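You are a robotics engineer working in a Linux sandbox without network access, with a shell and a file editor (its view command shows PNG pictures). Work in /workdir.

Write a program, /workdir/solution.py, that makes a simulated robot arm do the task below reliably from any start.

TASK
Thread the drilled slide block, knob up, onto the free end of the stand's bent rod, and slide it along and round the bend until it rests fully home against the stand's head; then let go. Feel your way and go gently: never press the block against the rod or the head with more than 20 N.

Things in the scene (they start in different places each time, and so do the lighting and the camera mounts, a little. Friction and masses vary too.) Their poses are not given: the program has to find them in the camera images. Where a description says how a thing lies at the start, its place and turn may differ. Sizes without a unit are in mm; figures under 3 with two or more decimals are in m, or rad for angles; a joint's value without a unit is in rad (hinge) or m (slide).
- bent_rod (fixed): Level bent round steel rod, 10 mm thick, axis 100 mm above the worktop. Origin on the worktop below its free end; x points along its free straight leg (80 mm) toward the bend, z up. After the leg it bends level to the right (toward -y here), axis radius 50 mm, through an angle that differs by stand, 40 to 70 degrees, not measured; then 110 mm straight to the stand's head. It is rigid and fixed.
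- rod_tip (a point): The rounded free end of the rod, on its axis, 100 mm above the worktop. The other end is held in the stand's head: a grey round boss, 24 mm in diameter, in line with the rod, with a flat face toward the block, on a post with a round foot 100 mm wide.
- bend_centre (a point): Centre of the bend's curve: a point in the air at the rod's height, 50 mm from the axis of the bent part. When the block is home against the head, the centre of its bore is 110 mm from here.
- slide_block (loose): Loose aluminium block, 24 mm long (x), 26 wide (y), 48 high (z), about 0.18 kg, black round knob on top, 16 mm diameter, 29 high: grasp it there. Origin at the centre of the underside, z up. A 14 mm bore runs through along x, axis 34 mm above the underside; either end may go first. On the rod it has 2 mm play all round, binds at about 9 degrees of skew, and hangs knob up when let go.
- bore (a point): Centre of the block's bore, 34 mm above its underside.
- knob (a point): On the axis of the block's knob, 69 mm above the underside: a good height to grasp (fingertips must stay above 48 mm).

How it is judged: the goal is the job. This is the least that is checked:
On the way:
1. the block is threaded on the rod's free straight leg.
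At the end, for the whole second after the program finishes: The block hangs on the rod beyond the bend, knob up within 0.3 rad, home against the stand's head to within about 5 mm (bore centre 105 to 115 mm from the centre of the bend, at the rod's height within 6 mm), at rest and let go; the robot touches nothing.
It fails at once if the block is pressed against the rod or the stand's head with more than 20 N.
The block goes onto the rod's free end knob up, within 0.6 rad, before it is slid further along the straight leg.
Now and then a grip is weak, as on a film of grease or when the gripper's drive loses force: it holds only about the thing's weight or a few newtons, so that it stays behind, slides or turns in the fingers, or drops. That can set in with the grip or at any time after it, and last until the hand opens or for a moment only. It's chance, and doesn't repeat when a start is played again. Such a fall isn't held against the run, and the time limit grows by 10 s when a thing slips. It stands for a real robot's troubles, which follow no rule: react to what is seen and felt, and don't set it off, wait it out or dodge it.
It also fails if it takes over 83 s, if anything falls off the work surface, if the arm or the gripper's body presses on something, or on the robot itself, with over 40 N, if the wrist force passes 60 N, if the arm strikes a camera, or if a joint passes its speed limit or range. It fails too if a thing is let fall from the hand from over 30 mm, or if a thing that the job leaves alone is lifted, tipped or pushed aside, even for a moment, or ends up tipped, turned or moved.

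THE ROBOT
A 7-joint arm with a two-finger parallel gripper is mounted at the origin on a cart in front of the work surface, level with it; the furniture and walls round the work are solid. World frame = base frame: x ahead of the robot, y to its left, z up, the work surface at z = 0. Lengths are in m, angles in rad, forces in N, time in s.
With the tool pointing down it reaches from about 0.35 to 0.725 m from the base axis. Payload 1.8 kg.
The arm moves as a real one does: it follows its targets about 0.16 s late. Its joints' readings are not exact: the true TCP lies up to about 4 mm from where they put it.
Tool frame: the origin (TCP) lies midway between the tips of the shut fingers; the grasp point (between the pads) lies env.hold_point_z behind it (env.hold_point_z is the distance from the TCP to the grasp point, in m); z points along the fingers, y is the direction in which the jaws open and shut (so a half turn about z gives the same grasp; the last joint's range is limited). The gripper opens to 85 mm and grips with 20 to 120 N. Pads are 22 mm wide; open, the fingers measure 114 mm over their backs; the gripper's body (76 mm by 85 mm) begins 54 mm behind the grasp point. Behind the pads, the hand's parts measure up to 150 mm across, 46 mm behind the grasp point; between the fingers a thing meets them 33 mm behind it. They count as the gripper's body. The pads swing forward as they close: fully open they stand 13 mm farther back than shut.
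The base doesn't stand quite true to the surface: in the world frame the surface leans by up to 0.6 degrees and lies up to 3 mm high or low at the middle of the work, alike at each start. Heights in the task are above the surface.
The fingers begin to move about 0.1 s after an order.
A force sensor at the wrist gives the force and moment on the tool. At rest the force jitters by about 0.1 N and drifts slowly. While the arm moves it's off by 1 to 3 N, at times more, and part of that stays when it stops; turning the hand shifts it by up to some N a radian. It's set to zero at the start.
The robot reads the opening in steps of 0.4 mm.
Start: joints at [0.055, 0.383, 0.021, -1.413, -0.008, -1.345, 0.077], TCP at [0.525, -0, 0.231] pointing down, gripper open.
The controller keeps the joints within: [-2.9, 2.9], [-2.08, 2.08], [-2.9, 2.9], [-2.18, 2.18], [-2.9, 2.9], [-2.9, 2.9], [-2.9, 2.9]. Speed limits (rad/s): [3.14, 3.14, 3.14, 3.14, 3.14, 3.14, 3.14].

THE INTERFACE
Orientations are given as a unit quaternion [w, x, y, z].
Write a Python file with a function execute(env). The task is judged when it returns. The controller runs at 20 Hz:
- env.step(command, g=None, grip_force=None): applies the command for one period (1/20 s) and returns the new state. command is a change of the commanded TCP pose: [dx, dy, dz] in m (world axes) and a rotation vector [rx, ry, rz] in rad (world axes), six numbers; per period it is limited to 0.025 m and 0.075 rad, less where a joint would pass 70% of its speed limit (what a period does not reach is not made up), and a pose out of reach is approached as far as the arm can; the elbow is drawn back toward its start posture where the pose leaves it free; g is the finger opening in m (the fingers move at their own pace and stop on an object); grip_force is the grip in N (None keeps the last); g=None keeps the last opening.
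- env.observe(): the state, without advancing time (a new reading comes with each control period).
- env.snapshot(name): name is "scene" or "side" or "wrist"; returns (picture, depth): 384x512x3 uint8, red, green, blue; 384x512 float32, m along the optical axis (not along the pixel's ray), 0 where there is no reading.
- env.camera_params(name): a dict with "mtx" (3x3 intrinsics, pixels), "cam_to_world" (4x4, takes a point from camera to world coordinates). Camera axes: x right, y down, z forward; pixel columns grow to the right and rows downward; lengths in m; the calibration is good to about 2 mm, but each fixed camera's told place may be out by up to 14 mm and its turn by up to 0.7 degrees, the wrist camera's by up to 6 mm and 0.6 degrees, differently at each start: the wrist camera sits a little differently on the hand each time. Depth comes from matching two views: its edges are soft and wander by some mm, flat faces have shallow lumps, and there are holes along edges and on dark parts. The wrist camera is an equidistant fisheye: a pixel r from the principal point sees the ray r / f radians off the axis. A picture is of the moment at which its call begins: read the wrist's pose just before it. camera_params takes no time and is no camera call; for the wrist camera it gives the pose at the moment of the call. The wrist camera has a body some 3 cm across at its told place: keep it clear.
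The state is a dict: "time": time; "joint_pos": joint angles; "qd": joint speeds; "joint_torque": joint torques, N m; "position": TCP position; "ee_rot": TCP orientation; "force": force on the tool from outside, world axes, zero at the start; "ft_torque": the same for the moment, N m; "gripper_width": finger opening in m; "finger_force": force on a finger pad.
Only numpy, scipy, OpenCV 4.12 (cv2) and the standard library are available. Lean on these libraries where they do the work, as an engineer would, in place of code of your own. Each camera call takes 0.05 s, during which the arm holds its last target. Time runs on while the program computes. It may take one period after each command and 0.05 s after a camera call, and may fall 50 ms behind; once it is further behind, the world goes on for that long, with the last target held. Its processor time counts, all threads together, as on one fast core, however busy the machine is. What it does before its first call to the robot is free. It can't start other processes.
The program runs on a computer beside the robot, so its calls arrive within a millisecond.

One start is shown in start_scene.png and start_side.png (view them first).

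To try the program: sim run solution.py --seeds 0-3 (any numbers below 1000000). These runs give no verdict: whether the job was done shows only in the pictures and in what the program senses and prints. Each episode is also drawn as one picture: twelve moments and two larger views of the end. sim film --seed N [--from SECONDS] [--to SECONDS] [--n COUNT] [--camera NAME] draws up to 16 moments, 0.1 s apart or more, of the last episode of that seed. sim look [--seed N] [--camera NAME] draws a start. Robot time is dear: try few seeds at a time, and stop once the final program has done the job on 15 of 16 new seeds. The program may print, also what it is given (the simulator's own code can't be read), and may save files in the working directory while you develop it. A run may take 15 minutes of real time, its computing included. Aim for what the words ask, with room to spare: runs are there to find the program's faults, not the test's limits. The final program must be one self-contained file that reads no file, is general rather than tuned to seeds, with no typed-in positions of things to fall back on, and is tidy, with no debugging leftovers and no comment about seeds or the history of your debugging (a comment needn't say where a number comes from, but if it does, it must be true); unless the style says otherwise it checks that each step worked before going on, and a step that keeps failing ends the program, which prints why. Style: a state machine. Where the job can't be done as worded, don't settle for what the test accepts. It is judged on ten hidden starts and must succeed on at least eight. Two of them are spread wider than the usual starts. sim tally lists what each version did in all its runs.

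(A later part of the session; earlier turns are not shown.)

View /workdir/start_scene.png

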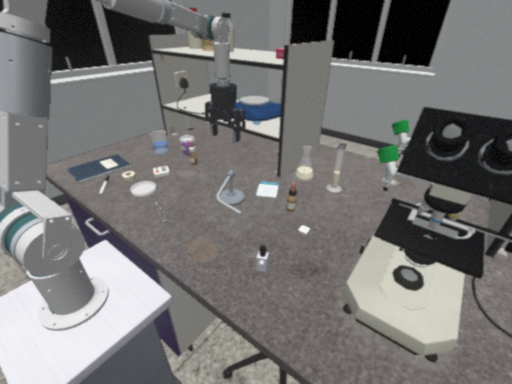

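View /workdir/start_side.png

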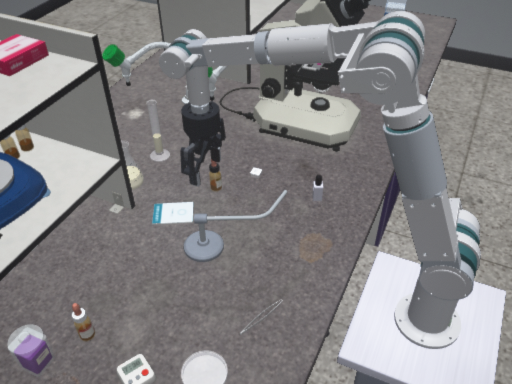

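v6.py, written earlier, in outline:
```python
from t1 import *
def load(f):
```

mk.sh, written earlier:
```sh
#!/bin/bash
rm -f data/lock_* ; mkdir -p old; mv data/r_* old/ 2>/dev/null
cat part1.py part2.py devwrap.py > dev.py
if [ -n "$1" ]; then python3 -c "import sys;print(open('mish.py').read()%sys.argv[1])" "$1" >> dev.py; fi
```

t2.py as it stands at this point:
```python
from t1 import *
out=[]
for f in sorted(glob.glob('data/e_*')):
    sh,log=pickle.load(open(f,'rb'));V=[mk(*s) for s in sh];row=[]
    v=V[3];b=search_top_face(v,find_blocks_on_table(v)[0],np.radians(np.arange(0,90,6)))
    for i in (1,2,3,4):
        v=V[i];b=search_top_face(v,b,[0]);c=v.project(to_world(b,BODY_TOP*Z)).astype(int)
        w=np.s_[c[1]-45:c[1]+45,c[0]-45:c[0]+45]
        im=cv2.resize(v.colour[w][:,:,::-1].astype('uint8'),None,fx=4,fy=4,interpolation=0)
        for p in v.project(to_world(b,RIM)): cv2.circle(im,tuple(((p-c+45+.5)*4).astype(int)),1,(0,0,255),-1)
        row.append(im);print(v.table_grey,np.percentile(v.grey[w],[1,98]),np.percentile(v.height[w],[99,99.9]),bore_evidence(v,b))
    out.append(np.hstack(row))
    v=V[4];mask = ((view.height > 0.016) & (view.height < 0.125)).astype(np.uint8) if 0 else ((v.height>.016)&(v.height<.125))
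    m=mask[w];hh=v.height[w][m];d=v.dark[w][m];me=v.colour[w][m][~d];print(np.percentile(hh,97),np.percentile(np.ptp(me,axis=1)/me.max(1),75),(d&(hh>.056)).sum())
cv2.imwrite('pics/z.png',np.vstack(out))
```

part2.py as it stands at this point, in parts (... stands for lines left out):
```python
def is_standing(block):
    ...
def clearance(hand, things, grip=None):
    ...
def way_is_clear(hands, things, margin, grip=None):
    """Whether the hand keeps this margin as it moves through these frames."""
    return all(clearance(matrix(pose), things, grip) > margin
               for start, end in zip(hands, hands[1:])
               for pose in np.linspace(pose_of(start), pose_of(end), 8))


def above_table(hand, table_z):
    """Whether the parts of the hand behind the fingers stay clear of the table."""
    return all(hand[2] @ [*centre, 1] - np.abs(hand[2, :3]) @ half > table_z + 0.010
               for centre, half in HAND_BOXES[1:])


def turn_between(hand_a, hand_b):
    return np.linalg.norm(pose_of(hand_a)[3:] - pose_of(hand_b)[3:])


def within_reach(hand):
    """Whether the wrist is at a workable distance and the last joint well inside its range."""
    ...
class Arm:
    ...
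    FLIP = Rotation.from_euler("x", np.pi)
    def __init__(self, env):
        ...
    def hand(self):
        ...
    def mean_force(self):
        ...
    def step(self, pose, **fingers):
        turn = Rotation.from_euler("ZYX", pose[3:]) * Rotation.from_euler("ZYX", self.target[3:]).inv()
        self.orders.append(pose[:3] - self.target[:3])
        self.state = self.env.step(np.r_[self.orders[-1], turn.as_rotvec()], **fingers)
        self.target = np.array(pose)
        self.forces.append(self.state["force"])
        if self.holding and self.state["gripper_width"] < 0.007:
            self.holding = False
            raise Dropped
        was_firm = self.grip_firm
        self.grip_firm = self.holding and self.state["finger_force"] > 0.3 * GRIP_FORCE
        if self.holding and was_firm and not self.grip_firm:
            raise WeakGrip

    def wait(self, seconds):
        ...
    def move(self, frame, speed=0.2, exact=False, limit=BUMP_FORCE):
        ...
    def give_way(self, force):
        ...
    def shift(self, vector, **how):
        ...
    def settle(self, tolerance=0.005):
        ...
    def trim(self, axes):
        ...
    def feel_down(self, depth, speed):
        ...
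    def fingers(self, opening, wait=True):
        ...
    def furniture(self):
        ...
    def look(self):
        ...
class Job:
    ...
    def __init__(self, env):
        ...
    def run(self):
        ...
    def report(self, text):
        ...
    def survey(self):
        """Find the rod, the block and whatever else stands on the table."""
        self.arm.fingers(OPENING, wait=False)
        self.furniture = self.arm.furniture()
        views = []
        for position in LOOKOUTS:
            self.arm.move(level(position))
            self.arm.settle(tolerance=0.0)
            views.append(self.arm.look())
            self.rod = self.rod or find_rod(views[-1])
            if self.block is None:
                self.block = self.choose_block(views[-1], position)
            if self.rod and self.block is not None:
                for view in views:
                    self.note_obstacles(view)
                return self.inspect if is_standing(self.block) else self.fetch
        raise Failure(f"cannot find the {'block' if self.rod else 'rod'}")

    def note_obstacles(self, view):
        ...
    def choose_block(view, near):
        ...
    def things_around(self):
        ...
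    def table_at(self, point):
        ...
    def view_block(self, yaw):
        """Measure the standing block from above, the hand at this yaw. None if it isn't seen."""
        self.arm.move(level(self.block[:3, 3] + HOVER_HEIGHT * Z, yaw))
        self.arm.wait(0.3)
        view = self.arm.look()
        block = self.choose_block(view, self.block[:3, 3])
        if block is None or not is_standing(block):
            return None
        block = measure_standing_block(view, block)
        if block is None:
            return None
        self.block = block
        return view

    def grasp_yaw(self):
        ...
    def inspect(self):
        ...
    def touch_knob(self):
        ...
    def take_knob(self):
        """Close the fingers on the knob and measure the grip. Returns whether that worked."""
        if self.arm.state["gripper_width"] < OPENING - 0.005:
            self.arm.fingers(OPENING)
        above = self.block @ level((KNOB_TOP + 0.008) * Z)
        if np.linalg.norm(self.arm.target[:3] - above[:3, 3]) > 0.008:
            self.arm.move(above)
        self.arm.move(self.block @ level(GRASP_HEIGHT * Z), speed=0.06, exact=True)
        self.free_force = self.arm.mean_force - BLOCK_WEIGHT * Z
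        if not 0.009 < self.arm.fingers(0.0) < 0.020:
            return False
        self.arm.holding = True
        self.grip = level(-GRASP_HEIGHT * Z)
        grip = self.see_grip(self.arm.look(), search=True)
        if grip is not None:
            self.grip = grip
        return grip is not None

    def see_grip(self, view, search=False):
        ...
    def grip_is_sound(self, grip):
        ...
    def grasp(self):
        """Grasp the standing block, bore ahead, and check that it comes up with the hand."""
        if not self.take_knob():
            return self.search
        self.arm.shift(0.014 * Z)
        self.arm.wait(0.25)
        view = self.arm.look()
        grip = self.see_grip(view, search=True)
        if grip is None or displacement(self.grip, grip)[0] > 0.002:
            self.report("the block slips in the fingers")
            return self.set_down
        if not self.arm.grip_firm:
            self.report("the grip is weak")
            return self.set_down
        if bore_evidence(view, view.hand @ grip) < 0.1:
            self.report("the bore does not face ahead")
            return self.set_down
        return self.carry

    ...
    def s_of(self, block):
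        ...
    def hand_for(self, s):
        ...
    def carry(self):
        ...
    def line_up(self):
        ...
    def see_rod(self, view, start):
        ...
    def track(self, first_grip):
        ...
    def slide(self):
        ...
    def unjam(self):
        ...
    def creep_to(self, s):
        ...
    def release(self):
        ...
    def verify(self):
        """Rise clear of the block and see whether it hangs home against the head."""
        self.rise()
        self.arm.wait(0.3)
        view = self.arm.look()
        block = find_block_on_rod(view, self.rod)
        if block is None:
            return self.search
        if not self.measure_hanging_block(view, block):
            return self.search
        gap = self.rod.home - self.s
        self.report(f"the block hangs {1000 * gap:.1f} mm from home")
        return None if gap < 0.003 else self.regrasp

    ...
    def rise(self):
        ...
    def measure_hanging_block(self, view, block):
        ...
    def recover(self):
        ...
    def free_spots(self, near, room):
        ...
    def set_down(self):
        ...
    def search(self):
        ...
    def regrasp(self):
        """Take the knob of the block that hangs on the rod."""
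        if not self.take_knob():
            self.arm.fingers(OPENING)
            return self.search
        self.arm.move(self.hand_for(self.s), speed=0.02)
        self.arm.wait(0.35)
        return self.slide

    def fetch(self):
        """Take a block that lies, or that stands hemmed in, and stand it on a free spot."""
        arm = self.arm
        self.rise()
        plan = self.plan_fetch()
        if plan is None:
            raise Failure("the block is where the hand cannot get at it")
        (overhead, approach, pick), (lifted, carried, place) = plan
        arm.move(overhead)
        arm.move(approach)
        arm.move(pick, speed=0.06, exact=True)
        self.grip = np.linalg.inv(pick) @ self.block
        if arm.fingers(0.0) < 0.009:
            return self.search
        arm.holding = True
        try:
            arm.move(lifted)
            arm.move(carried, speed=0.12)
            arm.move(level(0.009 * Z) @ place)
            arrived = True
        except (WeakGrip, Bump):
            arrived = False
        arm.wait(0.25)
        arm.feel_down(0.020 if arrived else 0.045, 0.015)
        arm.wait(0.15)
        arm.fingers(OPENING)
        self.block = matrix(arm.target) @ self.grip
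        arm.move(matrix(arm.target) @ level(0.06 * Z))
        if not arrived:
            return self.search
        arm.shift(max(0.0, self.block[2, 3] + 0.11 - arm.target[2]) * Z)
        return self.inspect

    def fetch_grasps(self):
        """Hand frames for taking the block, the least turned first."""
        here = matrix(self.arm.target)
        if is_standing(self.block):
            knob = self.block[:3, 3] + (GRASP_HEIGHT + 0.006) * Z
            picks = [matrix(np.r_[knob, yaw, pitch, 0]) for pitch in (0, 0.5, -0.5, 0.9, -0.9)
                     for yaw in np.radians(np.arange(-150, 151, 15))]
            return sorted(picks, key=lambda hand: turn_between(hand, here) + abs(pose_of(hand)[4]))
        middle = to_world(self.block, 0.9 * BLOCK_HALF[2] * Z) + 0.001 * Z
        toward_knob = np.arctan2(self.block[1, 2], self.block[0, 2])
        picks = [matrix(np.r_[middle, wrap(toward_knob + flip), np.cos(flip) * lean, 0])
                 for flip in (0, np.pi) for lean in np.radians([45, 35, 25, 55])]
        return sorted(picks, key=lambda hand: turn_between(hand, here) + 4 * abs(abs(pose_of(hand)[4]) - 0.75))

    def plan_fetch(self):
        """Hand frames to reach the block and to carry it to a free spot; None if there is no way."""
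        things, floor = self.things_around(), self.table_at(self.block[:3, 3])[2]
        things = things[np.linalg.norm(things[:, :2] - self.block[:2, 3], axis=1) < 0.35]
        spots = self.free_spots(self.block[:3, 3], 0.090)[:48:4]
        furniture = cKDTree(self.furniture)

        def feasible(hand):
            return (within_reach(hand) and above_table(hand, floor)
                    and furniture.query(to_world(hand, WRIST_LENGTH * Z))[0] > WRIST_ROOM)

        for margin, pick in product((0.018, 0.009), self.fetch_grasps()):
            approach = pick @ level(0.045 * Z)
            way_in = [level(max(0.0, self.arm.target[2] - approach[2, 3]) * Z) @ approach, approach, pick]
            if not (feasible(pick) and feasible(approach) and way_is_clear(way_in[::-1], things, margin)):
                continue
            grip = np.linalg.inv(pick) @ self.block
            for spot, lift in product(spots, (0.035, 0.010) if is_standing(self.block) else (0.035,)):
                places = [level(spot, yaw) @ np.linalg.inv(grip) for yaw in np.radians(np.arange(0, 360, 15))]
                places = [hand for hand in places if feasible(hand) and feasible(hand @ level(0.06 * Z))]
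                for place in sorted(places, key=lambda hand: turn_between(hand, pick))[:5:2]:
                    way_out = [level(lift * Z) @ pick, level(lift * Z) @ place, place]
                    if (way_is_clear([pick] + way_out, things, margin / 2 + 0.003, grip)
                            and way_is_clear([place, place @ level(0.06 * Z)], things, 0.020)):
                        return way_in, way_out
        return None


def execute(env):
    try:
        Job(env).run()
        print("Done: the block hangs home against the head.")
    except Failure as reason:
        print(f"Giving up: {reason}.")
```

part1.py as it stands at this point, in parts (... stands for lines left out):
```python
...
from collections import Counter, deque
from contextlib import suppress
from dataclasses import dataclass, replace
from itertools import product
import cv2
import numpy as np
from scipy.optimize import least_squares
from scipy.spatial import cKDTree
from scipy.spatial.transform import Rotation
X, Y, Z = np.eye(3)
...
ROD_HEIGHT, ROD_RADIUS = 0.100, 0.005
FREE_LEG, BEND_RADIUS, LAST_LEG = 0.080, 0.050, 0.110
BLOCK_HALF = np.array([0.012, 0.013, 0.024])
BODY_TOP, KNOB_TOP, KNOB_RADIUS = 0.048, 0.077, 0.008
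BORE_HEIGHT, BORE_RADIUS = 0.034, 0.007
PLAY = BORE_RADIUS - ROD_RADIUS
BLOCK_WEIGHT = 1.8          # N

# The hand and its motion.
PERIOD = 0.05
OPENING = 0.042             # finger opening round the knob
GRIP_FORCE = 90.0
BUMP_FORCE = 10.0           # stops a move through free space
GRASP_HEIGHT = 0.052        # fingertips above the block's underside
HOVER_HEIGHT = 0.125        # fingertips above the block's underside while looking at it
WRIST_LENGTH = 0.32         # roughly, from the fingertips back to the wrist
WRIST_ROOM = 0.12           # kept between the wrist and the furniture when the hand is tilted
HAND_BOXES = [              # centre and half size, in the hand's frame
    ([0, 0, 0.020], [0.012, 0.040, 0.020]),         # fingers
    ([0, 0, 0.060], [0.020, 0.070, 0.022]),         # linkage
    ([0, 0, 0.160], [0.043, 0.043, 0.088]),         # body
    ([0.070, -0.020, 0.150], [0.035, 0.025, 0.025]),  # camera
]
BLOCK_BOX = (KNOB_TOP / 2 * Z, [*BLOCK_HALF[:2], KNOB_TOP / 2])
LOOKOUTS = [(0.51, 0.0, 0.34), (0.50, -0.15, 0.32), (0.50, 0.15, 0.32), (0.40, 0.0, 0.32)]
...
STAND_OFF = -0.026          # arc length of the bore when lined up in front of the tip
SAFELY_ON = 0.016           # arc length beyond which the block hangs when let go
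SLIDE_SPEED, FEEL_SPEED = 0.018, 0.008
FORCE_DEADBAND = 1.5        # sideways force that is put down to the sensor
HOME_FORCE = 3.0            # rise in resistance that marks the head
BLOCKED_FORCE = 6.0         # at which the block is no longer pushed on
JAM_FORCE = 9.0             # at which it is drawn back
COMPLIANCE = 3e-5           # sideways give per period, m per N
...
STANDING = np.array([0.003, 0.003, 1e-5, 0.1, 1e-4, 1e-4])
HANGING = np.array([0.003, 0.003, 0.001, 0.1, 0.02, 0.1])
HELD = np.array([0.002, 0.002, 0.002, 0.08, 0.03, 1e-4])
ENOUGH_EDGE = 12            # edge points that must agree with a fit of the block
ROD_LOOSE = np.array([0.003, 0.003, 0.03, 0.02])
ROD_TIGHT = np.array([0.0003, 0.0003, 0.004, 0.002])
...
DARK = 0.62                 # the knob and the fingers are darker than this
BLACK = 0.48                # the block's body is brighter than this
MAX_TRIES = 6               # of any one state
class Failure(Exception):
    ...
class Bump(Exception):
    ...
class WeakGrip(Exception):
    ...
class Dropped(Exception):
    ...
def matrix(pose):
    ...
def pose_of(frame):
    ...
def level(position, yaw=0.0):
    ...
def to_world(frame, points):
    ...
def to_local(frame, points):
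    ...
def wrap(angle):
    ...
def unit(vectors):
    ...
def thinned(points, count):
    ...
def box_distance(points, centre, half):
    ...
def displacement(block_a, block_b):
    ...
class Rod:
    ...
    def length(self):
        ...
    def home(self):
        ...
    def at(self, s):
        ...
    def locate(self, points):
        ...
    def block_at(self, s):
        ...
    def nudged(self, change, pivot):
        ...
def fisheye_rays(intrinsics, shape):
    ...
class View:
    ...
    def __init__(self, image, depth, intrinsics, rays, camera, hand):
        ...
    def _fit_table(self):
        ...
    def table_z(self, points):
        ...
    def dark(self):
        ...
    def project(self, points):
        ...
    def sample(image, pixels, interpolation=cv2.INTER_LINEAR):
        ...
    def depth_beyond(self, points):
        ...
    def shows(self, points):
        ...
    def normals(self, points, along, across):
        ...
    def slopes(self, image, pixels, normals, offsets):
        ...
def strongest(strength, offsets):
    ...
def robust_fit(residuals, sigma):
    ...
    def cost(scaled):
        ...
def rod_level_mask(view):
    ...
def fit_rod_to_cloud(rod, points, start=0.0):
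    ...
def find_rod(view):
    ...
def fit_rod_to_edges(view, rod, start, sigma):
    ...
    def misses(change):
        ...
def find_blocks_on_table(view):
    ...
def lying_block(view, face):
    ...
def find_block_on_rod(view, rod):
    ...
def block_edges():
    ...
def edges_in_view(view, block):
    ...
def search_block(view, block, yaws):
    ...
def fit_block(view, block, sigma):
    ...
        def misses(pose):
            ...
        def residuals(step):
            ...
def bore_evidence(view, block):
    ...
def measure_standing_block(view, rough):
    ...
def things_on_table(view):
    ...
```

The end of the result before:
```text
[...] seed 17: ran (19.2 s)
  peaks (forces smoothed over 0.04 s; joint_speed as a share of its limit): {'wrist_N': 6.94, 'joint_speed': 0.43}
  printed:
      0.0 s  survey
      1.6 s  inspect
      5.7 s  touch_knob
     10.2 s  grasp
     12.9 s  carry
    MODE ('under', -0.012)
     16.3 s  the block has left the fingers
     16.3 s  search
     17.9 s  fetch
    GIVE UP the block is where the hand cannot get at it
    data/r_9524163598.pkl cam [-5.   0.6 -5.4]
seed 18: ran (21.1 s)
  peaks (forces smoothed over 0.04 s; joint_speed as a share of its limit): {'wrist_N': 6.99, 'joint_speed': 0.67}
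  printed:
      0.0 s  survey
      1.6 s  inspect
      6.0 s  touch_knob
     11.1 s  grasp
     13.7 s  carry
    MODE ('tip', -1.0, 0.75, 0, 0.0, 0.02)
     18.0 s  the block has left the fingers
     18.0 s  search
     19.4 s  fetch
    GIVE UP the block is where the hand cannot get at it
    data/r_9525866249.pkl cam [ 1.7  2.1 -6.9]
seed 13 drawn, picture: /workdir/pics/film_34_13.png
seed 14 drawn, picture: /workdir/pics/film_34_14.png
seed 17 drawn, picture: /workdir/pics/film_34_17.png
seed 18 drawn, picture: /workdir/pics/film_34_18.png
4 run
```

```bash
cd /workdir; cat > v11.py <<'E'
from v6 import *
import types,sys
exec(open('part2.py').read())
def mkjob(f,idx=-1):
    V,log=load(f);j=Job.__new__(Job);j.obstacles=np.empty((0,3));j.rod=Rod(*log[-1][3]);j.arm=types.SimpleNamespace(target=log[-1][1])
    for v in V[:3]: j.block=j.choose_block(v,v.hand[:3,3]);j.note_obstacles(v)
    d=pickle.load(open(sorted(glob.glob('data/c_*'))[0],'rb'));a=Arm.__new__(Arm);a.target=np.array([.525,0,.23,0,0,0]);a.env=types.SimpleNamespace(camera_params=lambda n:d[n][2],snapshot=lambda n:d[n][:2]);j.furniture=a.furniture()
    j.block=j.choose_block(V[idx],V[idx].hand[:3,3]);return j,V
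if __name__=='__main__':
  ims=[]
  for f in ('data/r_9524163598.pkl','data/r_9525866249.pkl'):
    j,V=mkjob(f);ims.append(V[-1].colour[:,:,::-1].astype('uint8'));print(j.block.round(3),pr(j.rod),len(j.free_spots(j.block[:3,3],.09)));th=j.things_around();F=cKDTree(j.furniture)
    for p in j.fetch_grasps()[:10]:
        a=p@level(.045*Z);print(pp(p),within_reach(p),within_reach(a),round(np.hypot(*to_world(p,.32*Z)[:2]),3),above_table(p,0),round(F.query(to_world(a,.32*Z))[0],3),round(clearance(p,th),3),round(clearance(a,th),3))
    print(j.plan_fetch() is not None)
  V,log=load('data/r_9578239127.pkl');ims+=[v.colour[:,:,::-1].astype('uint8') for v in V if 18<v.t<24][:4];print([round(v.t,1) for v in V if 18<v.t<24])
  ims+=[ims[0]*0]*6;cv2.imwrite('pics/z.png',np.vstack([np.hstack(ims[:3]),np.hstack(ims[3:6])]))
E
python3 v11.py
```

View /workdir/pics/z.png

```text
[[ 0.  -0.4  0.9  0.5]
 [ 0.  -0.9 -0.4 -0.1]
 [ 1.   0.  -0.   0. ]
 [ 0.   0.   0.   1. ]] [525.  -87.   86.6  63.2] 238
[ 567.5 -112.1   15.8  158.5  -45.     0. ] False False 0.802 True 0.11 0.013 -0.002
[ 567.5 -112.1   15.8  158.5  -35.     0. ] False False 0.76 True 0.154 0.016 0.008
[ 567.5 -112.1   15.8  -21.5   45.    -0. ] False False 0.802 True 0.11 0.013 -0.002
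[ 567.5 -112.1   15.8  158.5  -55.     0. ] False False 0.838 True 0.052 0.008 -0.009
[ 567.5 -112.1   15.8  -21.5   35.    -0. ] False False 0.76 True 0.154 0.016 0.008
[ 567.5 -112.1   15.8  158.5  -25.     0. ] False False 0.712 True 0.154 0.024 0.025
[ 567.5 -112.1   15.8  -21.5   55.    -0. ] False False 0.838 False 0.052 0.008 -0.009
[ 567.5 -112.1   15.8  -21.5   25.     0. ] True False 0.712 True 0.154 0.021 0.025
False
[[ 0.  -0.9  0.4  0.5]
 [ 0.  -0.4 -0.9 -0.3]
 [ 1.   0.  -0.   0. ]
 [ 0.   0.   0.   1. ]] [519.8 -27.6  76.2  42.7] 220
[ 554.8 -354.1   11.9  -65.4   45.     0. ] False False 0.857 True 0.068 -0.024 -0.024
[ 554.8 -354.1   11.9  -65.4   35.     0. ] False False 0.818 True 0.03 -0.017 -0.024
[ 554.8 -354.1   11.9  -65.4   25.     0. ] False False 0.775 True 0.066 -0.0 -0.013
[ 554.8 -354.1   11.9  -65.4   55.     0. ] False False 0.89 False 0.099 -0.035 -0.042
[ 554.8 -354.1   11.9  114.7  -45.    -0. ] False False 0.857 True 0.068 -0.024 -0.024
[ 554.8 -354.1   11.9  114.7  -35.    -0. ] False False 0.818 True 0.03 0.014 0.014
[ 554.8 -354.1   11.9  114.7  -55.     0. ] False False 0.89 True 0.099 -0.035 -0.042
[ 554.8 -354.1   11.9  114.7  -25.     0. ] False False 0.775 True 0.066 0.026 0.036
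False
[19.9, 21.1, 23.6]
```

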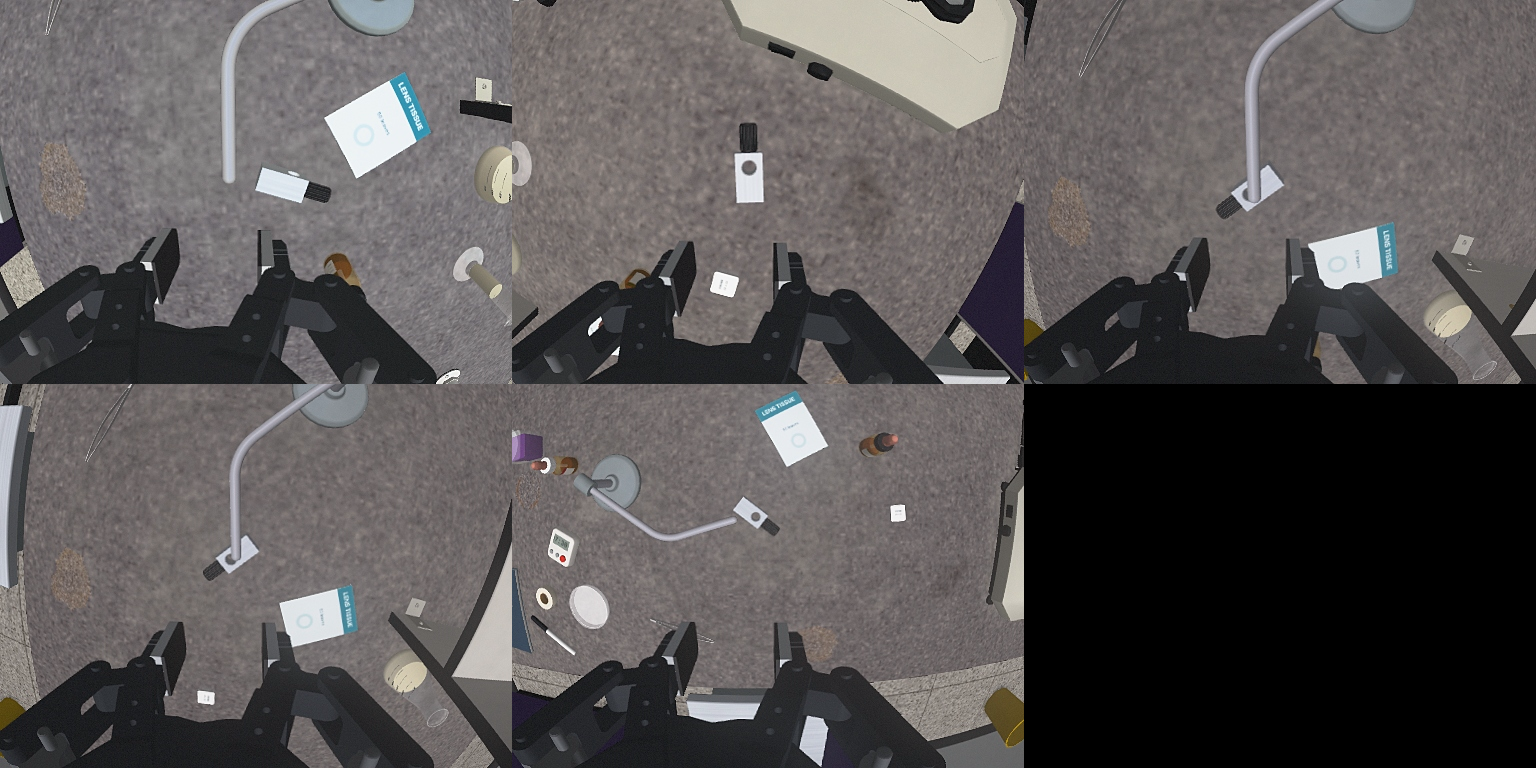

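```bash
cd /workdir; python3 - <<'E'
def sub(s,a,b):
    assert s.count(a)==1,(s.count(a),a)
    return s.replace(a,b)
def between(s,a,b,new):
    i=s.index(a);j=s.index(b,i);return s[:i]+new+s[j:]
s=open('part2.py').read()
s=sub(s,"def turn_between(",'''def knob_grasps(block):
    """Hand frames that take a standing block by the knob, from all round."""
    knob = block[:3, 3] + (GRASP_HEIGHT + 0.006) * Z
    return [matrix(np.r_[knob, yaw, pitch, 0]) for pitch in (0, 0.5, -0.5, 0.9, -0.9)
            for yaw in np.radians(np.arange(-150, 151, 15))]


def body_grasps(block, leans):
    """Hand frames that take a lying block by the body, leaning (degrees) toward its knob."""
    middle = to_world(block, 0.9 * BLOCK_HALF[2] * Z) + 0.001 * Z
    toward_knob = np.arctan2(block[1, 2], block[0, 2])
    return [matrix(np.r_[middle, wrap(toward_knob + flip), np.cos(flip) * lean, 0])
            for lean in np.radians(leans) for flip in (0, np.pi)]


def turn_between(''')
s=between(s,"    def fetch(self)","def execute",'''    def fetch(self):
        """Take a block that lies, or that stands hemmed in, and put it down on a free spot."""
        arm = self.arm
        self.rise()
        (overhead, approach, pick), (lifted, carried, place) = self.plan_fetch()
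        arm.move(overhead)
        arm.move(approach)
        arm.move(pick, speed=0.06, exact=True)
        self.grip = np.linalg.inv(pick) @ self.block
        if arm.fingers(0.0) < EMPTY_WIDTH:
            return self.search
        arm.holding = True
        try:
            arm.move(lifted)
            arm.move(carried, speed=0.12)
            arm.move(level(0.009 * Z) @ place)
            arrived = True
        except (WeakGrip, Bump):
            arrived = False
        arm.wait(0.25)
        arm.feel_down(0.020 if arrived else 0.045, 0.015)
        arm.wait(0.15)
        arm.fingers(OPENING)
        self.block = matrix(arm.target) @ self.grip
        arm.move(matrix(arm.target) @ level(0.06 * Z))
        if not (arrived and is_standing(self.block)):
            return self.search
        arm.shift(max(0.0, self.block[2, 3] + 0.11 - arm.target[2]) * Z)
        return self.inspect

    def plan_fetch(self):
        """Plan to stand the block on a free spot or, failing that, to lay it there more handily."""
        here, things = matrix(self.arm.target), self.things_around()
        yaws = np.radians(np.arange(0, 360, 15))

        def stood(spot):
            return [level(spot, yaw) for yaw in yaws]

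        def laid(spot):
            centred = level(-self.table_at(to_world(self.block, BLOCK_HALF[2] * Z))) @ self.block
            blocks = [level(spot, yaw) @ centred for yaw in yaws]
            return [block for block in blocks if any(
                self.feasible(hand @ level(0.06 * Z)) and clearance(hand, things) > 0.030
                for hand in body_grasps(block, [45]))]

        if is_standing(self.block):
            picks = sorted(knob_grasps(self.block),
                           key=lambda hand: turn_between(hand, here) + abs(pose_of(hand)[4]))
            plan = self.plan_transfer(picks, stood, lifts=(0.035, 0.010))
        else:
            picks = sorted(body_grasps(self.block, [45, 35, 55, 25]),
                           key=lambda hand: turn_between(hand, here) + 4 * abs(abs(pose_of(hand)[4]) - 0.75))
            plan = self.plan_transfer(picks, stood, lifts=(0.035,))
            picks = sorted(body_grasps(self.block, [0, -20, 20, -35, -50]),
                           key=lambda hand: turn_between(hand, here))
            plan = plan or self.plan_transfer(picks, laid, lifts=(0.030, 0.012))
        if plan is None:
            raise Failure("the block is where the hand cannot get at it")
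        return plan

    def feasible(self, hand):
        """Whether the arm can take up this, maybe tilted, hand frame close to the table."""
        return (within_reach(hand) and above_table(hand, self.table_at(hand[:3, 3])[2])
                and self.furniture.query(to_world(hand, WRIST_LENGTH * Z))[0] > WRIST_ROOM)

    def plan_transfer(self, picks, rests_at, lifts):
        """Hand frames in to one of the picks, and on to one of the block's frames rests_at(spot)."""
        things = self.things_around()
        things = things[np.linalg.norm(things[:, :2] - self.block[:2, 3], axis=1) < 0.35]
        spots = self.free_spots(self.block[:3, 3], 0.090)[:64:8]
        for margin, pick, lift in product((0.018, 0.009), picks, lifts):
            approach, lifted = pick @ level(0.045 * Z), level(lift * Z) @ pick
            overhead = level(max(0.0, self.arm.target[2] - approach[2, 3]) * Z) @ approach
            grip = np.linalg.inv(pick) @ self.block
            if not (self.feasible(pick) and self.feasible(approach)
                    and way_is_clear([pick, approach, overhead], things, margin)
                    and way_is_clear([pick, lifted], things, 0.008, grip)):
                continue
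            for spot in spots:
                places = [rest @ np.linalg.inv(grip) for rest in rests_at(spot)]
                places = [hand for hand in places
                          if self.feasible(hand) and self.feasible(hand @ level(0.06 * Z))]
                for place in sorted(places, key=lambda hand: turn_between(hand, pick))[:5:2]:
                    way_on = [lifted, level(lift * Z) @ place, place]
                    if (way_is_clear([place, place @ level(0.06 * Z)], things, 0.020)
                            and way_is_clear(way_on, things, 0.008, grip)):
                        return [overhead, approach, pick], way_on
        return None


''')
s=sub(s,"self.furniture = self.arm.furniture()","self.furniture = cKDTree(self.arm.furniture())")
s=sub(s,'self.state["gripper_width"] < 0.007','self.state["gripper_width"] < EMPTY_WIDTH')
s=sub(s,"if not 0.009 < self.arm.fingers(0.0) < 0.020:","if not EMPTY_WIDTH < self.arm.fingers(0.0) < 2.5 * KNOB_RADIUS:")
s=sub(s,'''        if not self.take_knob():
            self.arm.fingers(OPENING)
            return self.search
        self.arm.move(self.hand_for(self.s), speed=0.02)''','''        if not self.take_knob():
            return self.search
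        self.arm.move(self.hand_for(self.s), speed=0.01)''')
s=sub(s,'''        if block is None:
            return self.search
        if not self.measure_hanging_block(view, block):
            return self.search
''','''        if block is None or not self.measure_hanging_block(view, block):
            return self.search
''')
s=sub(s,"for pose in np.linspace(pose_of(start), pose_of(end), 8))","for pose in np.linspace(pose_of(start), pose_of(end), 10))")
open('part2.py','w').write(s)
s=open('part1.py').read()
s=sub(s,"GRIP_FORCE = 90.0\n","EMPTY_WIDTH = 0.008         # fingers closer than this hold nothing\nGRIP_FORCE = 90.0\n")
open('part1.py','w').write(s)
E
sed -i 's/j.furniture=a.furniture()/j.furniture=cKDTree(a.furniture())/' v11.py
python3 - <<'E'
from v11 import *
import time
for f in ('data/r_9524163598.pkl','data/r_9525866249.pkl'):
    j,V=mkjob(f);t=time.time();p=j.plan_fetch();print(time.time()-t,[pp(x) for x in p[0][2:]+p[1][2:]])
# random fall places near the last rod
rng=np.random.default_rng(0);j,V=mkjob('data/r_9524163598.pkl');B=j.block.copy();c=to_world(B,.024*Z);tip=j.rod.at(0.)[0];ok=0;T=[]
for i in range(40):
    p=np.r_[tip[:2]+rng.normal(0,.035,2)+[0,-.02],0]
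    j.block=level(p,rng.uniform(-3.14,3.14))@level([-c[0],-c[1],0])@B if i%2 else level(p+[0,0,.003])
    t=time.time()
    try: j.plan_fetch();ok+=1
    except Failure: print('fail',i%2,(p-tip)[:2]*1e3,j.block[:2,2])
    T.append(time.time()-t)
print(ok,np.round(T,1))
E
./mk.sh "[('under',-.012)]"; sim run dev.py --seeds 17,19
```

```text
0.055582523345947266 [array([ 567.5, -112.1,   15.8,  -21.5,   20. ,    0. ]), array([ 534.6, -178.2,   15.6, -156.5,   20. ,    0. ])]
0.08098936080932617 [array([ 554.8, -354.1,   11.9,  -65.4,    0. ,    0. ]), array([ 547.9, -333.4,   12.1, -155.4,    0. ,    0. ])]
fail 0 [12.7 25.6] [0. 0.]
fail 1 [-11.1  -5.6] [ 0.7 -0.8]
fail 0 [-4.5 27.8] [0. 0.]
fail 1 [-5.6 -1.1] [ 1.  -0.2]
fail 1 [-4.5  7.4] [ 0.3 -1. ]
fail 1 [47.1  7.3] [ 0.5 -0.9]
fail 1 [68.6 43.1] [-0.1  1. ]
fail 1 [46.2  2.2] [-1.  -0.3]
fail 1 [ 35.1 -41.6] [ 0.9 -0.4]
fail 0 [20.1 43.8] [0. 0.]
fail 0 [ 1.7 50.1] [0. 0.]
fail 1 [-10.1  35.1] [-0.9  0.5]
28 [0.1 0.1 0.3 0.1 0.1 0.1 0.  0.  0.3 0.1 0.  0.1 0.  0.  0.  0.3 0.1 0.1 0.2 0.1 0.  0.1 0.1 0.1 0.  0.1 0.2 0.  0.2 0.  0.3 0.1 0.3 0.1 0.  0.1 0.2 0.  0.1 0.1]
seed 17: ran (73.0 s, 0.35 s of it while the program computed)
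  peaks (forces smoothed over 0.04 s; joint_speed as a share of its limit): {'wrist_N': 10.95, 'joint_speed': 0.65}
  printed:
      0.0 s  survey
      1.6 s  inspect
      5.7 s  touch_knob
     10.2 s  grasp
     12.9 s  carry
    MODE ('under', -0.012)
     16.3 s  the block has left the fingers
     16.3 s  search
     17.9 s  fetch
     29.1 s  search
     30.8 s  fetch
     41.2 s  inspect
     42.4 s  grasp
     46.3 s  carry
     48.3 s  line_up
     49.1 s  slide
     69.2 s  release
     69.8 s  verify
     70.8 s  the block hangs -0.7 mm from home
    DONE
    swing px [5.66 5.7  5.7  5.7  5.68 5.71 5.73 5.69 5.7  5.74]
    data/r_9733156479.pkl cam [-5.   0.6 -5.4]
seed 19: ran (79.2 s, 0.55 s of it while the program computed)
  peaks (forces smoothed over 0.04 s; joint_speed as a share of its limit): {'wrist_N': 12.73, 'joint_speed': 0.73}
  printed:
      0.0 s  survey
      1.6 s  inspect
      5.7 s  touch_knob
      8.9 s  grasp
     11.6 s  carry
    MODE ('under', -0.012)
     15.4 s  the block has left the fingers
     15.4 s  search
     20.4 s  fetch
     28.8 s  search
     30.6 s  fetch
     38.4 s  search
     40.0 s  fetch
     49.2 s  inspect
     50.5 s  grasp
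     53.2 s  carry
     55.0 s  line_up
     55.5 s  slide
     75.4 s  release
     76.0 s  verify
     77.0 s  the block hangs 0.3 mm from home
    DONE
    swing px [7.54 7.68 7.65 7.72 7.74 7.74 7.73 7.72 7.77 7.66]
    data/r_9751552323.pkl cam [-0.5 -2.1 -1.4]
seed 17 drawn, picture: /workdir/pics/film_36_17.png
seed 19 drawn, picture: /workdir/pics/film_36_19.png
2 run
```

```bash
cd /workdir; python3 - <<'E'
s=open('part2.py').read()
s=s.replace("approach, lifted = pick @ level(0.045 * Z), level(lift * Z) @ pick","approach, lifted = pick @ level(0.045 * Z), pick @ level(lift / pick[2, 2] * Z)")
s=s.replace("self.free_spots(self.block[:3, 3], 0.090)[:64:8]","self.free_spots(self.block[:3, 3], 0.090)[:150:10]")
open('part2.py','w').write(s)
E
python3 - <<'E'
from v11 import *
import time
sh,log=pickle.load(open('data/r_9751552323.pkl','rb'))
for l in log[::5]:
    if 22<l[0]['time']<39: print(round(l[0]['time'],2),l[1]*[1e3,1e3,1e3,57,57,57],(l[0]['position']-l[1][:3])*1e3,l[0]['force'],round(l[0]['gripper_width']*1e3,1),round(l[0]['finger_force']),l[0]['joint_pos'])
rng=np.random.default_rng(0);j,V=mkjob('old/r_9524163598.pkl');B=j.block.copy();c=to_world(B,.024*Z);tip=j.rod.at(0.)[0];ok=0;T=[]
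for i in range(40):
    p=np.r_[tip[:2]+rng.normal(0,.035,2)+[0,-.02],0]
    j.block=level(p,rng.uniform(-3.14,3.14))@level([-c[0],-c[1],0])@B if i%2 else level(p+[0,0,.003])
    t=time.time()
    try: j.plan_fetch();ok+=1
    except Failure: print('fail',i%2,(p-tip)[:2]*1e3,j.block[:2,2])
    T.append(time.time()-t)
print(ok,np.round(T,1))
E
sim film --seed 19 --from 20 --to 48 --n 16 --camera side
```

```text
22.2 [426.5 -66.4 334.1  49.9 -54.7   0. ] [-3.3 -7.9 -0.9] [ 0.2 -1.   0.1] 42.1 0 [-0.4  0.1 -0.4 -1.7  0.9 -1.4 -1.8]
22.45 [426.5 -66.4 302.   49.9 -54.7   0. ] [ 1.7  4.1 13. ] [ 0.1 -0.3  0.9] 42.1 0 [-0.4  0.1 -0.3 -1.8  1.  -1.4 -1.9]
22.7 [426.5 -66.4 250.7  49.9 -54.7   0. ] [ 1.3  3.8 19.5] [ 0.4 -0.2 -0.3] 42.1 0 [-0.4  0.2 -0.3 -1.9  1.  -1.3 -2. ]
22.95 [426.5 -66.4 189.6  49.9 -54.7   0. ] [ 1.9  4.1 23.3] [ 0.3 -0.   0.7] 42.1 0 [-0.5  0.3 -0.3 -2.   1.1 -1.3 -2.1]
23.2 [426.5 -66.4 128.5  49.9 -54.7   0. ] [ 2.2  4.4 23. ] [0.4 0.3 0.1] 42.1 0 [-0.5  0.4 -0.2 -2.   1.1 -1.2 -2.3]
23.45 [426.5 -66.4  77.2  49.9 -54.7   0. ] [ 2.7  4.5 19. ] [ 0.5 -0.3 -0.1] 42.1 0 [-0.6  0.5 -0.2 -2.1  1.2 -1.1 -2.5]
23.7 [426.5 -66.4  45.1  49.9 -54.7   0. ] [ 2.9  4.5 10.8] [-0.4 -0.4 -0.7] 42.1 0 [-0.6  0.6 -0.2 -2.1  1.3 -1.1 -2.6]
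23.95 [427.7 -65.   37.9  49.9 -54.7   0. ] [1.9 2.1 2.1] [-0.2 -0.3  0.2] 42.1 0 [-0.6  0.6 -0.2 -2.1  1.3 -1.1 -2.7]
24.2 [437.2 -53.6  27.6  49.9 -54.7   0. ] [-1.9 -5.4  4.5] [-0.3  0.1 -0.1] 42.1 0 [-0.6  0.7 -0.2 -2.1  1.3 -1.1 -2.7]
24.45 [447.7 -41.   16.1  49.9 -54.7   0. ] [-1.1 -2.1  4.2] [ 0.1 -0.  -0.2] 42.1 0 [-0.6  0.7 -0.1 -2.1  1.4 -1.  -2.7]
24.7 [450.2 -38.1  13.4  49.9 -54.7   0. ] [2.  2.8 0.5] [ 0.3  0.2 -0.5] 42.1 0 [-0.5  0.7 -0.1 -2.1  1.4 -1.  -2.7]
24.95 [450.2 -38.1  13.4  49.9 -54.7   0. ] [ 2.3  2.8 -0. ] [-0.2  0.   0. ] 42.1 0 [-0.5  0.7 -0.1 -2.1  1.4 -1.  -2.7]
25.2 [450.2 -38.1  13.4  49.9 -54.7   0. ] [ 2.4  2.8 -0. ] [ 0.1  0.1 -0.1] 42.1 0 [-0.5  0.7 -0.1 -2.1  1.4 -1.  -2.7]
25.45 [450.2 -38.1  13.4  49.9 -54.7   0. ] [ 2.3  2.3 -0. ] [-0.2  0.2 -0.2] 42.1 0 [-0.5  0.7 -0.1 -2.1  1.4 -1.  -2.7]
25.7 [451.3 -36.9  13.4  48.8 -53.8   0.5] [ 1.   0.8 -0.3] [ 0.2 -0.   0.1] 42.1 0 [-0.5  0.7 -0.1 -2.1  1.4 -1.  -2.7]
25.95 [450.2 -38.1  13.4  49.9 -54.7   0. ] [-0.7 -2.8 -0.7] [-0.6 -0.6 -0.1] 42.1 0 [-0.6  0.7 -0.1 -2.1  1.4 -1.1 -2.7]
26.2 [450.2 -38.1  13.4  49.9 -54.7   0. ] [0.1 0.8 0.1] [0.4 0.6 0. ] 36.1 0 [-0.6  0.7 -0.1 -2.1  1.4 -1.1 -2.8]
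26.45 [450.2 -38.1  13.4  49.9 -54.7   0. ] [-0.9  0.9  0.4] [-1.7  0.4  2.6] 24.4 88 [-0.6  0.7 -0.1 -2.1  1.4 -1.1 -2.7]
26.7 [450.2 -38.1  22.5  49.9 -54.7   0. ] [-0.7  1.  -5.4] [-0.   1.  -0.7] 25.8 14 [-0.6  0.7 -0.1 -2.1  1.4 -1.1 -2.7]
26.95 [450.2 -38.1  21.7  49.9 -54.7   0. ] [-0.3  0.2 -0.3] [-0.5  0.9 -1.2] 25.5 14 [-0.6  0.7 -0.1 -2.1  1.4 -1.1 -2.7]
27.2 [450.2 -38.1  18.   49.9 -54.7   0. ] [-0.1  0.3  3.1] [-1.9  0.3  1.2] 25.5 15 [-0.6  0.7 -0.1 -2.1  1.4 -1.1 -2.7]
27.45 [450.2 -38.1  14.2  49.9 -54.7   0. ] [-0.2  0.2  2.5] [-1.7  1.1  1.8] 25.5 20 [-0.6  0.7 -0.1 -2.1  1.4 -1.1 -2.7]
27.7 [450.2 -38.1  16.5  49.9 -54.7   0. ] [ 0.1 -0.2 -1.3] [-0.8  1.1  0.1] 25.8 15 [-0.6  0.7 -0.1 -2.1  1.4 -1.1 -2.7]
27.95 [450.2 -38.1  16.5  49.9 -54.7   0. ] [ 0.6 -0.7 -1. ] [ 0.  -0.2  0.2] 42.1 0 [-0.6  0.7 -0.1 -2.1  1.4 -1.1 -2.7]
28.2 [447.2 -41.6  19.6  49.9 -54.7   0. ] [ 2.6  2.4 -2.5] [-0.5  0.3 -0.8] 42.1 0 [-0.6  0.7 -0.1 -2.1  1.4 -1.1 -2.7]
28.45 [434.4 -56.9  33.7  49.9 -54.7   0. ] [ 5.5  6.6 -5.9] [ 0.3  0.2 -0. ] 42.1 0 [-0.6  0.7 -0.1 -2.1  1.4 -1.1 -2.7]
28.7 [421.6 -72.3  47.7  49.9 -54.7   0. ] [ 4.5  5.1 -5. ] [-0.1 -0.4  0.1] 42.1 0 [-0.6  0.7 -0.2 -2.1  1.3 -1.1 -2.7]
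28.95 [418.6 -75.8  50.9  49.9 -54.7   0. ] [-0.1 -1.9 -0.8] [-0.5 -0.6 -0. ] 42.1 0 [-0.6  0.6 -0.2 -2.1  1.3 -1.2 -2.7]
29.2 [418.6 -75.8  50.9  49.9 -54.7   0. ] [0.3 0.6 0. ] [-0.   0.1 -0. ] 42.1 0 [-0.6  0.6 -0.2 -2.1  1.3 -1.2 -2.7]
29.45 [418.6 -75.8  66.1  49.9 -54.7   0. ] [-0.2 -0.4 -8. ] [-0.3 -0.1 -0.6] 42.1 0 [-0.6  0.6 -0.2 -2.1  1.3 -1.2 -2.7]
29.7 [418.6 -75.8 100.8  49.9 -54.7   0. ] [ -0.3  -0.3 -14.3] [ 0.4 -0.2 -0.2] 42.1 0 [-0.6  0.6 -0.2 -2.1  1.2 -1.2 -2.6]
29.95 [418.6 -75.8 138.8  49.9 -54.7   0. ] [ -0.6   0.4 -14.5] [-0.1 -0.2 -0.5] 42.1 0 [-0.6  0.5 -0.2 -2.   1.2 -1.2 -2.5]
30.2 [418.6 -75.8 163.7  49.9 -54.7   0. ] [-1.   0.4 -8.3] [0.3 0.1 0.6] 42.1 0 [-0.6  0.4 -0.2 -2.   1.1 -1.3 -2.4]
30.45 [418.6 -75.8 166.4  49.9 -54.7   0. ] [-0.7 -0.  -0.8] [-0.3 -0.  -0.2] 42.1 0 [-0.6  0.4 -0.2 -2.   1.1 -1.3 -2.3]
30.8 [419.1 -75.3 166.4  49.9 -54.3   0. ] [-0.8 -0.1  0. ] [-0.3  0.2  0.1] 42.1 0 [-0.6  0.4 -0.2 -2.   1.1 -1.3 -2.3]
31.05 [426.6 -66.8 166.4  50.1 -46.3   0. ] [-4.7 -7.3 -0.6] [-0.4 -0.9 -0.8] 42.1 0 [-0.5  0.3 -0.2 -2.   1.1 -1.2 -2.2]
31.3 [428.1 -65.2 160.8  50.2 -44.8   0. ] [ 0.3 -0.5  5. ] [ 0.2  0.4 -0. ] 42.1 0 [-0.4  0.3 -0.2 -2.   1.  -1.1 -2.1]
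31.55 [428.1 -65.2 132.8  50.2 -44.8   0. ] [ 1.3 -0.8 14. ] [-0.2  0.5 -0.2] 42.1 0 [-0.4  0.3 -0.2 -2.   1.  -1.1 -2.2]
31.8 [428.1 -65.2  94.3  50.2 -44.8   0. ] [ 1.9 -0.6 17. ] [ 0.2 -0.6 -0.3] 42.1 0 [-0.5  0.4 -0.2 -2.   1.1 -1.  -2.3]
32.05 [428.1 -65.2  60.3  50.2 -44.8   0. ] [ 2.1 -0.7 14. ] [-0.5  0.5 -0.4] 42.1 0 [-0.5  0.5 -0.2 -2.1  1.1 -1.  -2.4]
32.3 [428.1 -65.2  45.7  50.2 -44.8   0. ] [ 1.5 -0.6  4.9] [-0.2 -0.1 -0.3] 42.1 0 [-0.5  0.5 -0.2 -2.1  1.2 -1.  -2.5]
32.55 [433.4 -58.8  37.5  50.2 -44.8   0. ] [-2.1 -4.9  4.8] [-0.5 -0.4  0.3] 42.1 0 [-0.5  0.5 -0.2 -2.1  1.2 -1.  -2.5]
32.8 [443.1 -47.   22.1  50.2 -44.8   0. ] [-3.6 -6.7  6.1] [-0.3  0.3 -0.1] 42.1 0 [-0.5  0.6 -0.1 -2.1  1.2 -0.9 -2.5]
33.05 [448.4 -40.6  13.9  50.2 -44.8   0. ] [-0.8 -0.2  2.3] [ 0.6  0.2 -0.4] 42.1 0 [-0.5  0.6 -0.1 -2.1  1.3 -0.9 -2.5]
33.3 [448.4 -40.6  13.9  50.2 -44.8   0. ] [0.2 0.4 0.1] [-0.2 -0.1 -0.2] 42.1 0 [-0.5  0.6 -0.1 -2.1  1.3 -0.9 -2.5]
33.55 [448.4 -40.6  13.9  50.2 -44.8   0. ] [0.  0.3 0.3] [-0.4  1.9  0.9] 24.1 89 [-0.5  0.6 -0.1 -2.1  1.3 -0.9 -2.5]
33.8 [448.4 -40.6  16.5  50.2 -44.8   0. ] [ 0.   0.3 -2.3] [-1.6  0.   4.1] 24.1 89 [-0.5  0.6 -0.1 -2.1  1.3 -0.9 -2.5]
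34.05 [448.4 -40.6  35.7  50.2 -44.8   0. ] [ -1.3   0.3 -10. ] [ 1.  -0.1 -2. ] 24.1 88 [-0.5  0.6 -0.1 -2.1  1.3 -0.9 -2.5]
34.3 [448.4 -40.6  48.9  50.2 -44.8   0. ] [-0.9  0.5 -4.1] [-0.4  0.1 -1.7] 24.1 88 [-0.5  0.5 -0.1 -2.1  1.2 -0.9 -2.4]
34.55 [452.5 -44.7  49.4  49.9 -39.8   0. ] [-4.5 -0.7 -1.3] [-0.4 -0.2 -2.2] 24.1 88 [-0.4  0.5 -0.1 -2.1  1.2 -0.9 -2.4]
34.8 [463.2 -55.   50.6  49.1 -27.    0. ] [-7.5  3.7 -2. ] [-0.5 -0.3 -2.4] 24.1 88 [-0.3  0.5 -0.2 -2.   1.  -0.8 -2.1]
35.05 [474.6 -66.2  51.9  48.3 -13.3  -0. ] [-4.1  6.   0.1] [ 0.4 -2.5 -1.7] 23.4 89 [ 0.   0.5 -0.3 -1.9  0.7 -0.8 -1.6]
35.3 [474.6 -66.2  51.1  48.3 -13.3  -0. ] [-1.7  2.8  2.1] [-0.7 -0.9 -2.5] 23.4 89 [ 0.1  0.5 -0.4 -1.8  0.6 -0.8 -1.5]
35.55 [474.6 -66.2  47.4  48.3 -13.3  -0. ] [2.5 0.8 2.9] [ 0.5 -0.2 -1.8] 23.4 90 [ 0.   0.5 -0.3 -1.8  0.5 -0.8 -1.5]
35.8 [474.6 -66.2  43.6  48.3 -13.3  -0. ] [0.7 1.1 0.9] [-0.2 -0.2 -2.6] 23.4 89 [ 0.   0.5 -0.3 -1.8  0.5 -0.8 -1.4]
36.05 [474.6 -66.2  39.9  48.3 -13.3  -0. ] [0.2 0.1 1.1] [-0.1  0.2 -2.2] 23.4 90 [-0.   0.5 -0.3 -1.9  0.5 -0.7 -1.4]
36.3 [474.6 -66.2  36.1  48.3 -13.3  -0. ] [ 0.1 -0.1  1.4] [-0.1  0.1 -2.2] 23.4 90 [-0.   0.5 -0.2 -1.9  0.5 -0.7 -1.4]
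36.55 [474.6 -66.2  32.4  48.3 -13.3  -0. ] [ 0.2 -0.2  1.7] [-0.3  0.1 -2.4] 23.4 90 [-0.   0.5 -0.2 -1.9  0.5 -0.7 -1.4]
36.8 [474.6 -66.2  28.6  48.3 -13.3  -0. ] [ 0.4 -0.2  2.3] [-0.1  0.  -2.3] 23.4 90 [-0.1  0.5 -0.2 -1.9  0.5 -0.7 -1.4]
37.05 [474.6 -66.2  24.9  48.3 -13.3  -0. ] [ 0.5 -0.4  4. ] [-3.8  0.2  9.2] 23.4 91 [-0.1  0.5 -0.2 -1.9  0.5 -0.7 -1.4]
37.3 [474.6 -66.2  27.9  48.3 -13.3  -0. ] [ 0.5 -0.5  0.9] [-3.3  0.3  9.9] 23.4 91 [-0.1  0.5 -0.2 -1.9  0.4 -0.7 -1.4]
37.55 [474.6 -66.2  27.9  48.3 -13.3  -0. ] [-0.1 -0.1 -0.9] [-0.2  0.1 -0. ] 42.1 0 [-0.1  0.5 -0.1 -1.9  0.4 -0.7 -1.4]
37.8 [473.2 -67.8  37.   48.3 -13.3  -0. ] [ 0.8  0.7 -5.9] [-0.5 -0.1 -0.4] 42.1 0 [-0.1  0.5 -0.1 -1.9  0.4 -0.7 -1.4]
38.05 [469.2 -72.3  62.5  48.3 -13.3  -0. ] [  0.    3.2 -11.4] [-0.3  0.7 -0.2] 42.1 0 [-0.1  0.5 -0.1 -1.9  0.4 -0.7 -1.3]
38.3 [465.8 -76.1  83.8  48.3 -13.3  -0. ] [ 1.   1.6 -7.2] [-0.5  0.1 -0.2] 42.1 0 [-0.1  0.4 -0.1 -1.9  0.4 -0.8 -1.3]
38.55 [465.5 -76.6  86.3  48.3 -13.3  -0. ] [-0.4 -1.5 -0.5] [-0.2  0.1 -0.1] 42.1 0 [-0.1  0.4 -0.1 -1.9  0.3 -0.8 -1.3]
38.8 [465.5 -76.6  86.9  48.3 -13.3  -0. ] [ 0.5 -0.4 -0.3] [-0.2 -0.  -0.1] 42.1 0 [-0.1  0.4 -0.1 -1.9  0.3 -0.8 -1.3]
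fail 0 [12.7 25.6] [0. 0.]
fail 1 [-11.1  -5.6] [ 0.7 -0.8]
fail 0 [-4.5 27.8] [0. 0.]
fail 1 [-5.6 -1.1] [ 1.  -0.2]
fail 1 [47.1  7.3] [ 0.5 -0.9]
fail 1 [68.6 43.1] [-0.1  1. ]
fail 1 [46.2  2.2] [-1.  -0.3]
fail 1 [ 35.1 -41.6] [ 0.9 -0.4]
fail 0 [20.1 43.8] [0. 0.]
fail 0 [ 1.7 50.1] [0. 0.]
fail 1 [-10.1  35.1] [-0.9  0.5]
29 [0.1 0.1 0.3 0.1 0.1 0.1 0.  0.  0.3 0.1 0.  0.1 0.  0.  0.  0.1 0.1 0.1 0.2 0.1 0.1 0.1 0.1 0.1 0.  0.1 0.2 0.  0.2 0.  0.3 0.1 0.3 0.1 0.  0.1 0.2 0.  0.1 0.1]
picture: /workdir/pics/part_2_19.png
```

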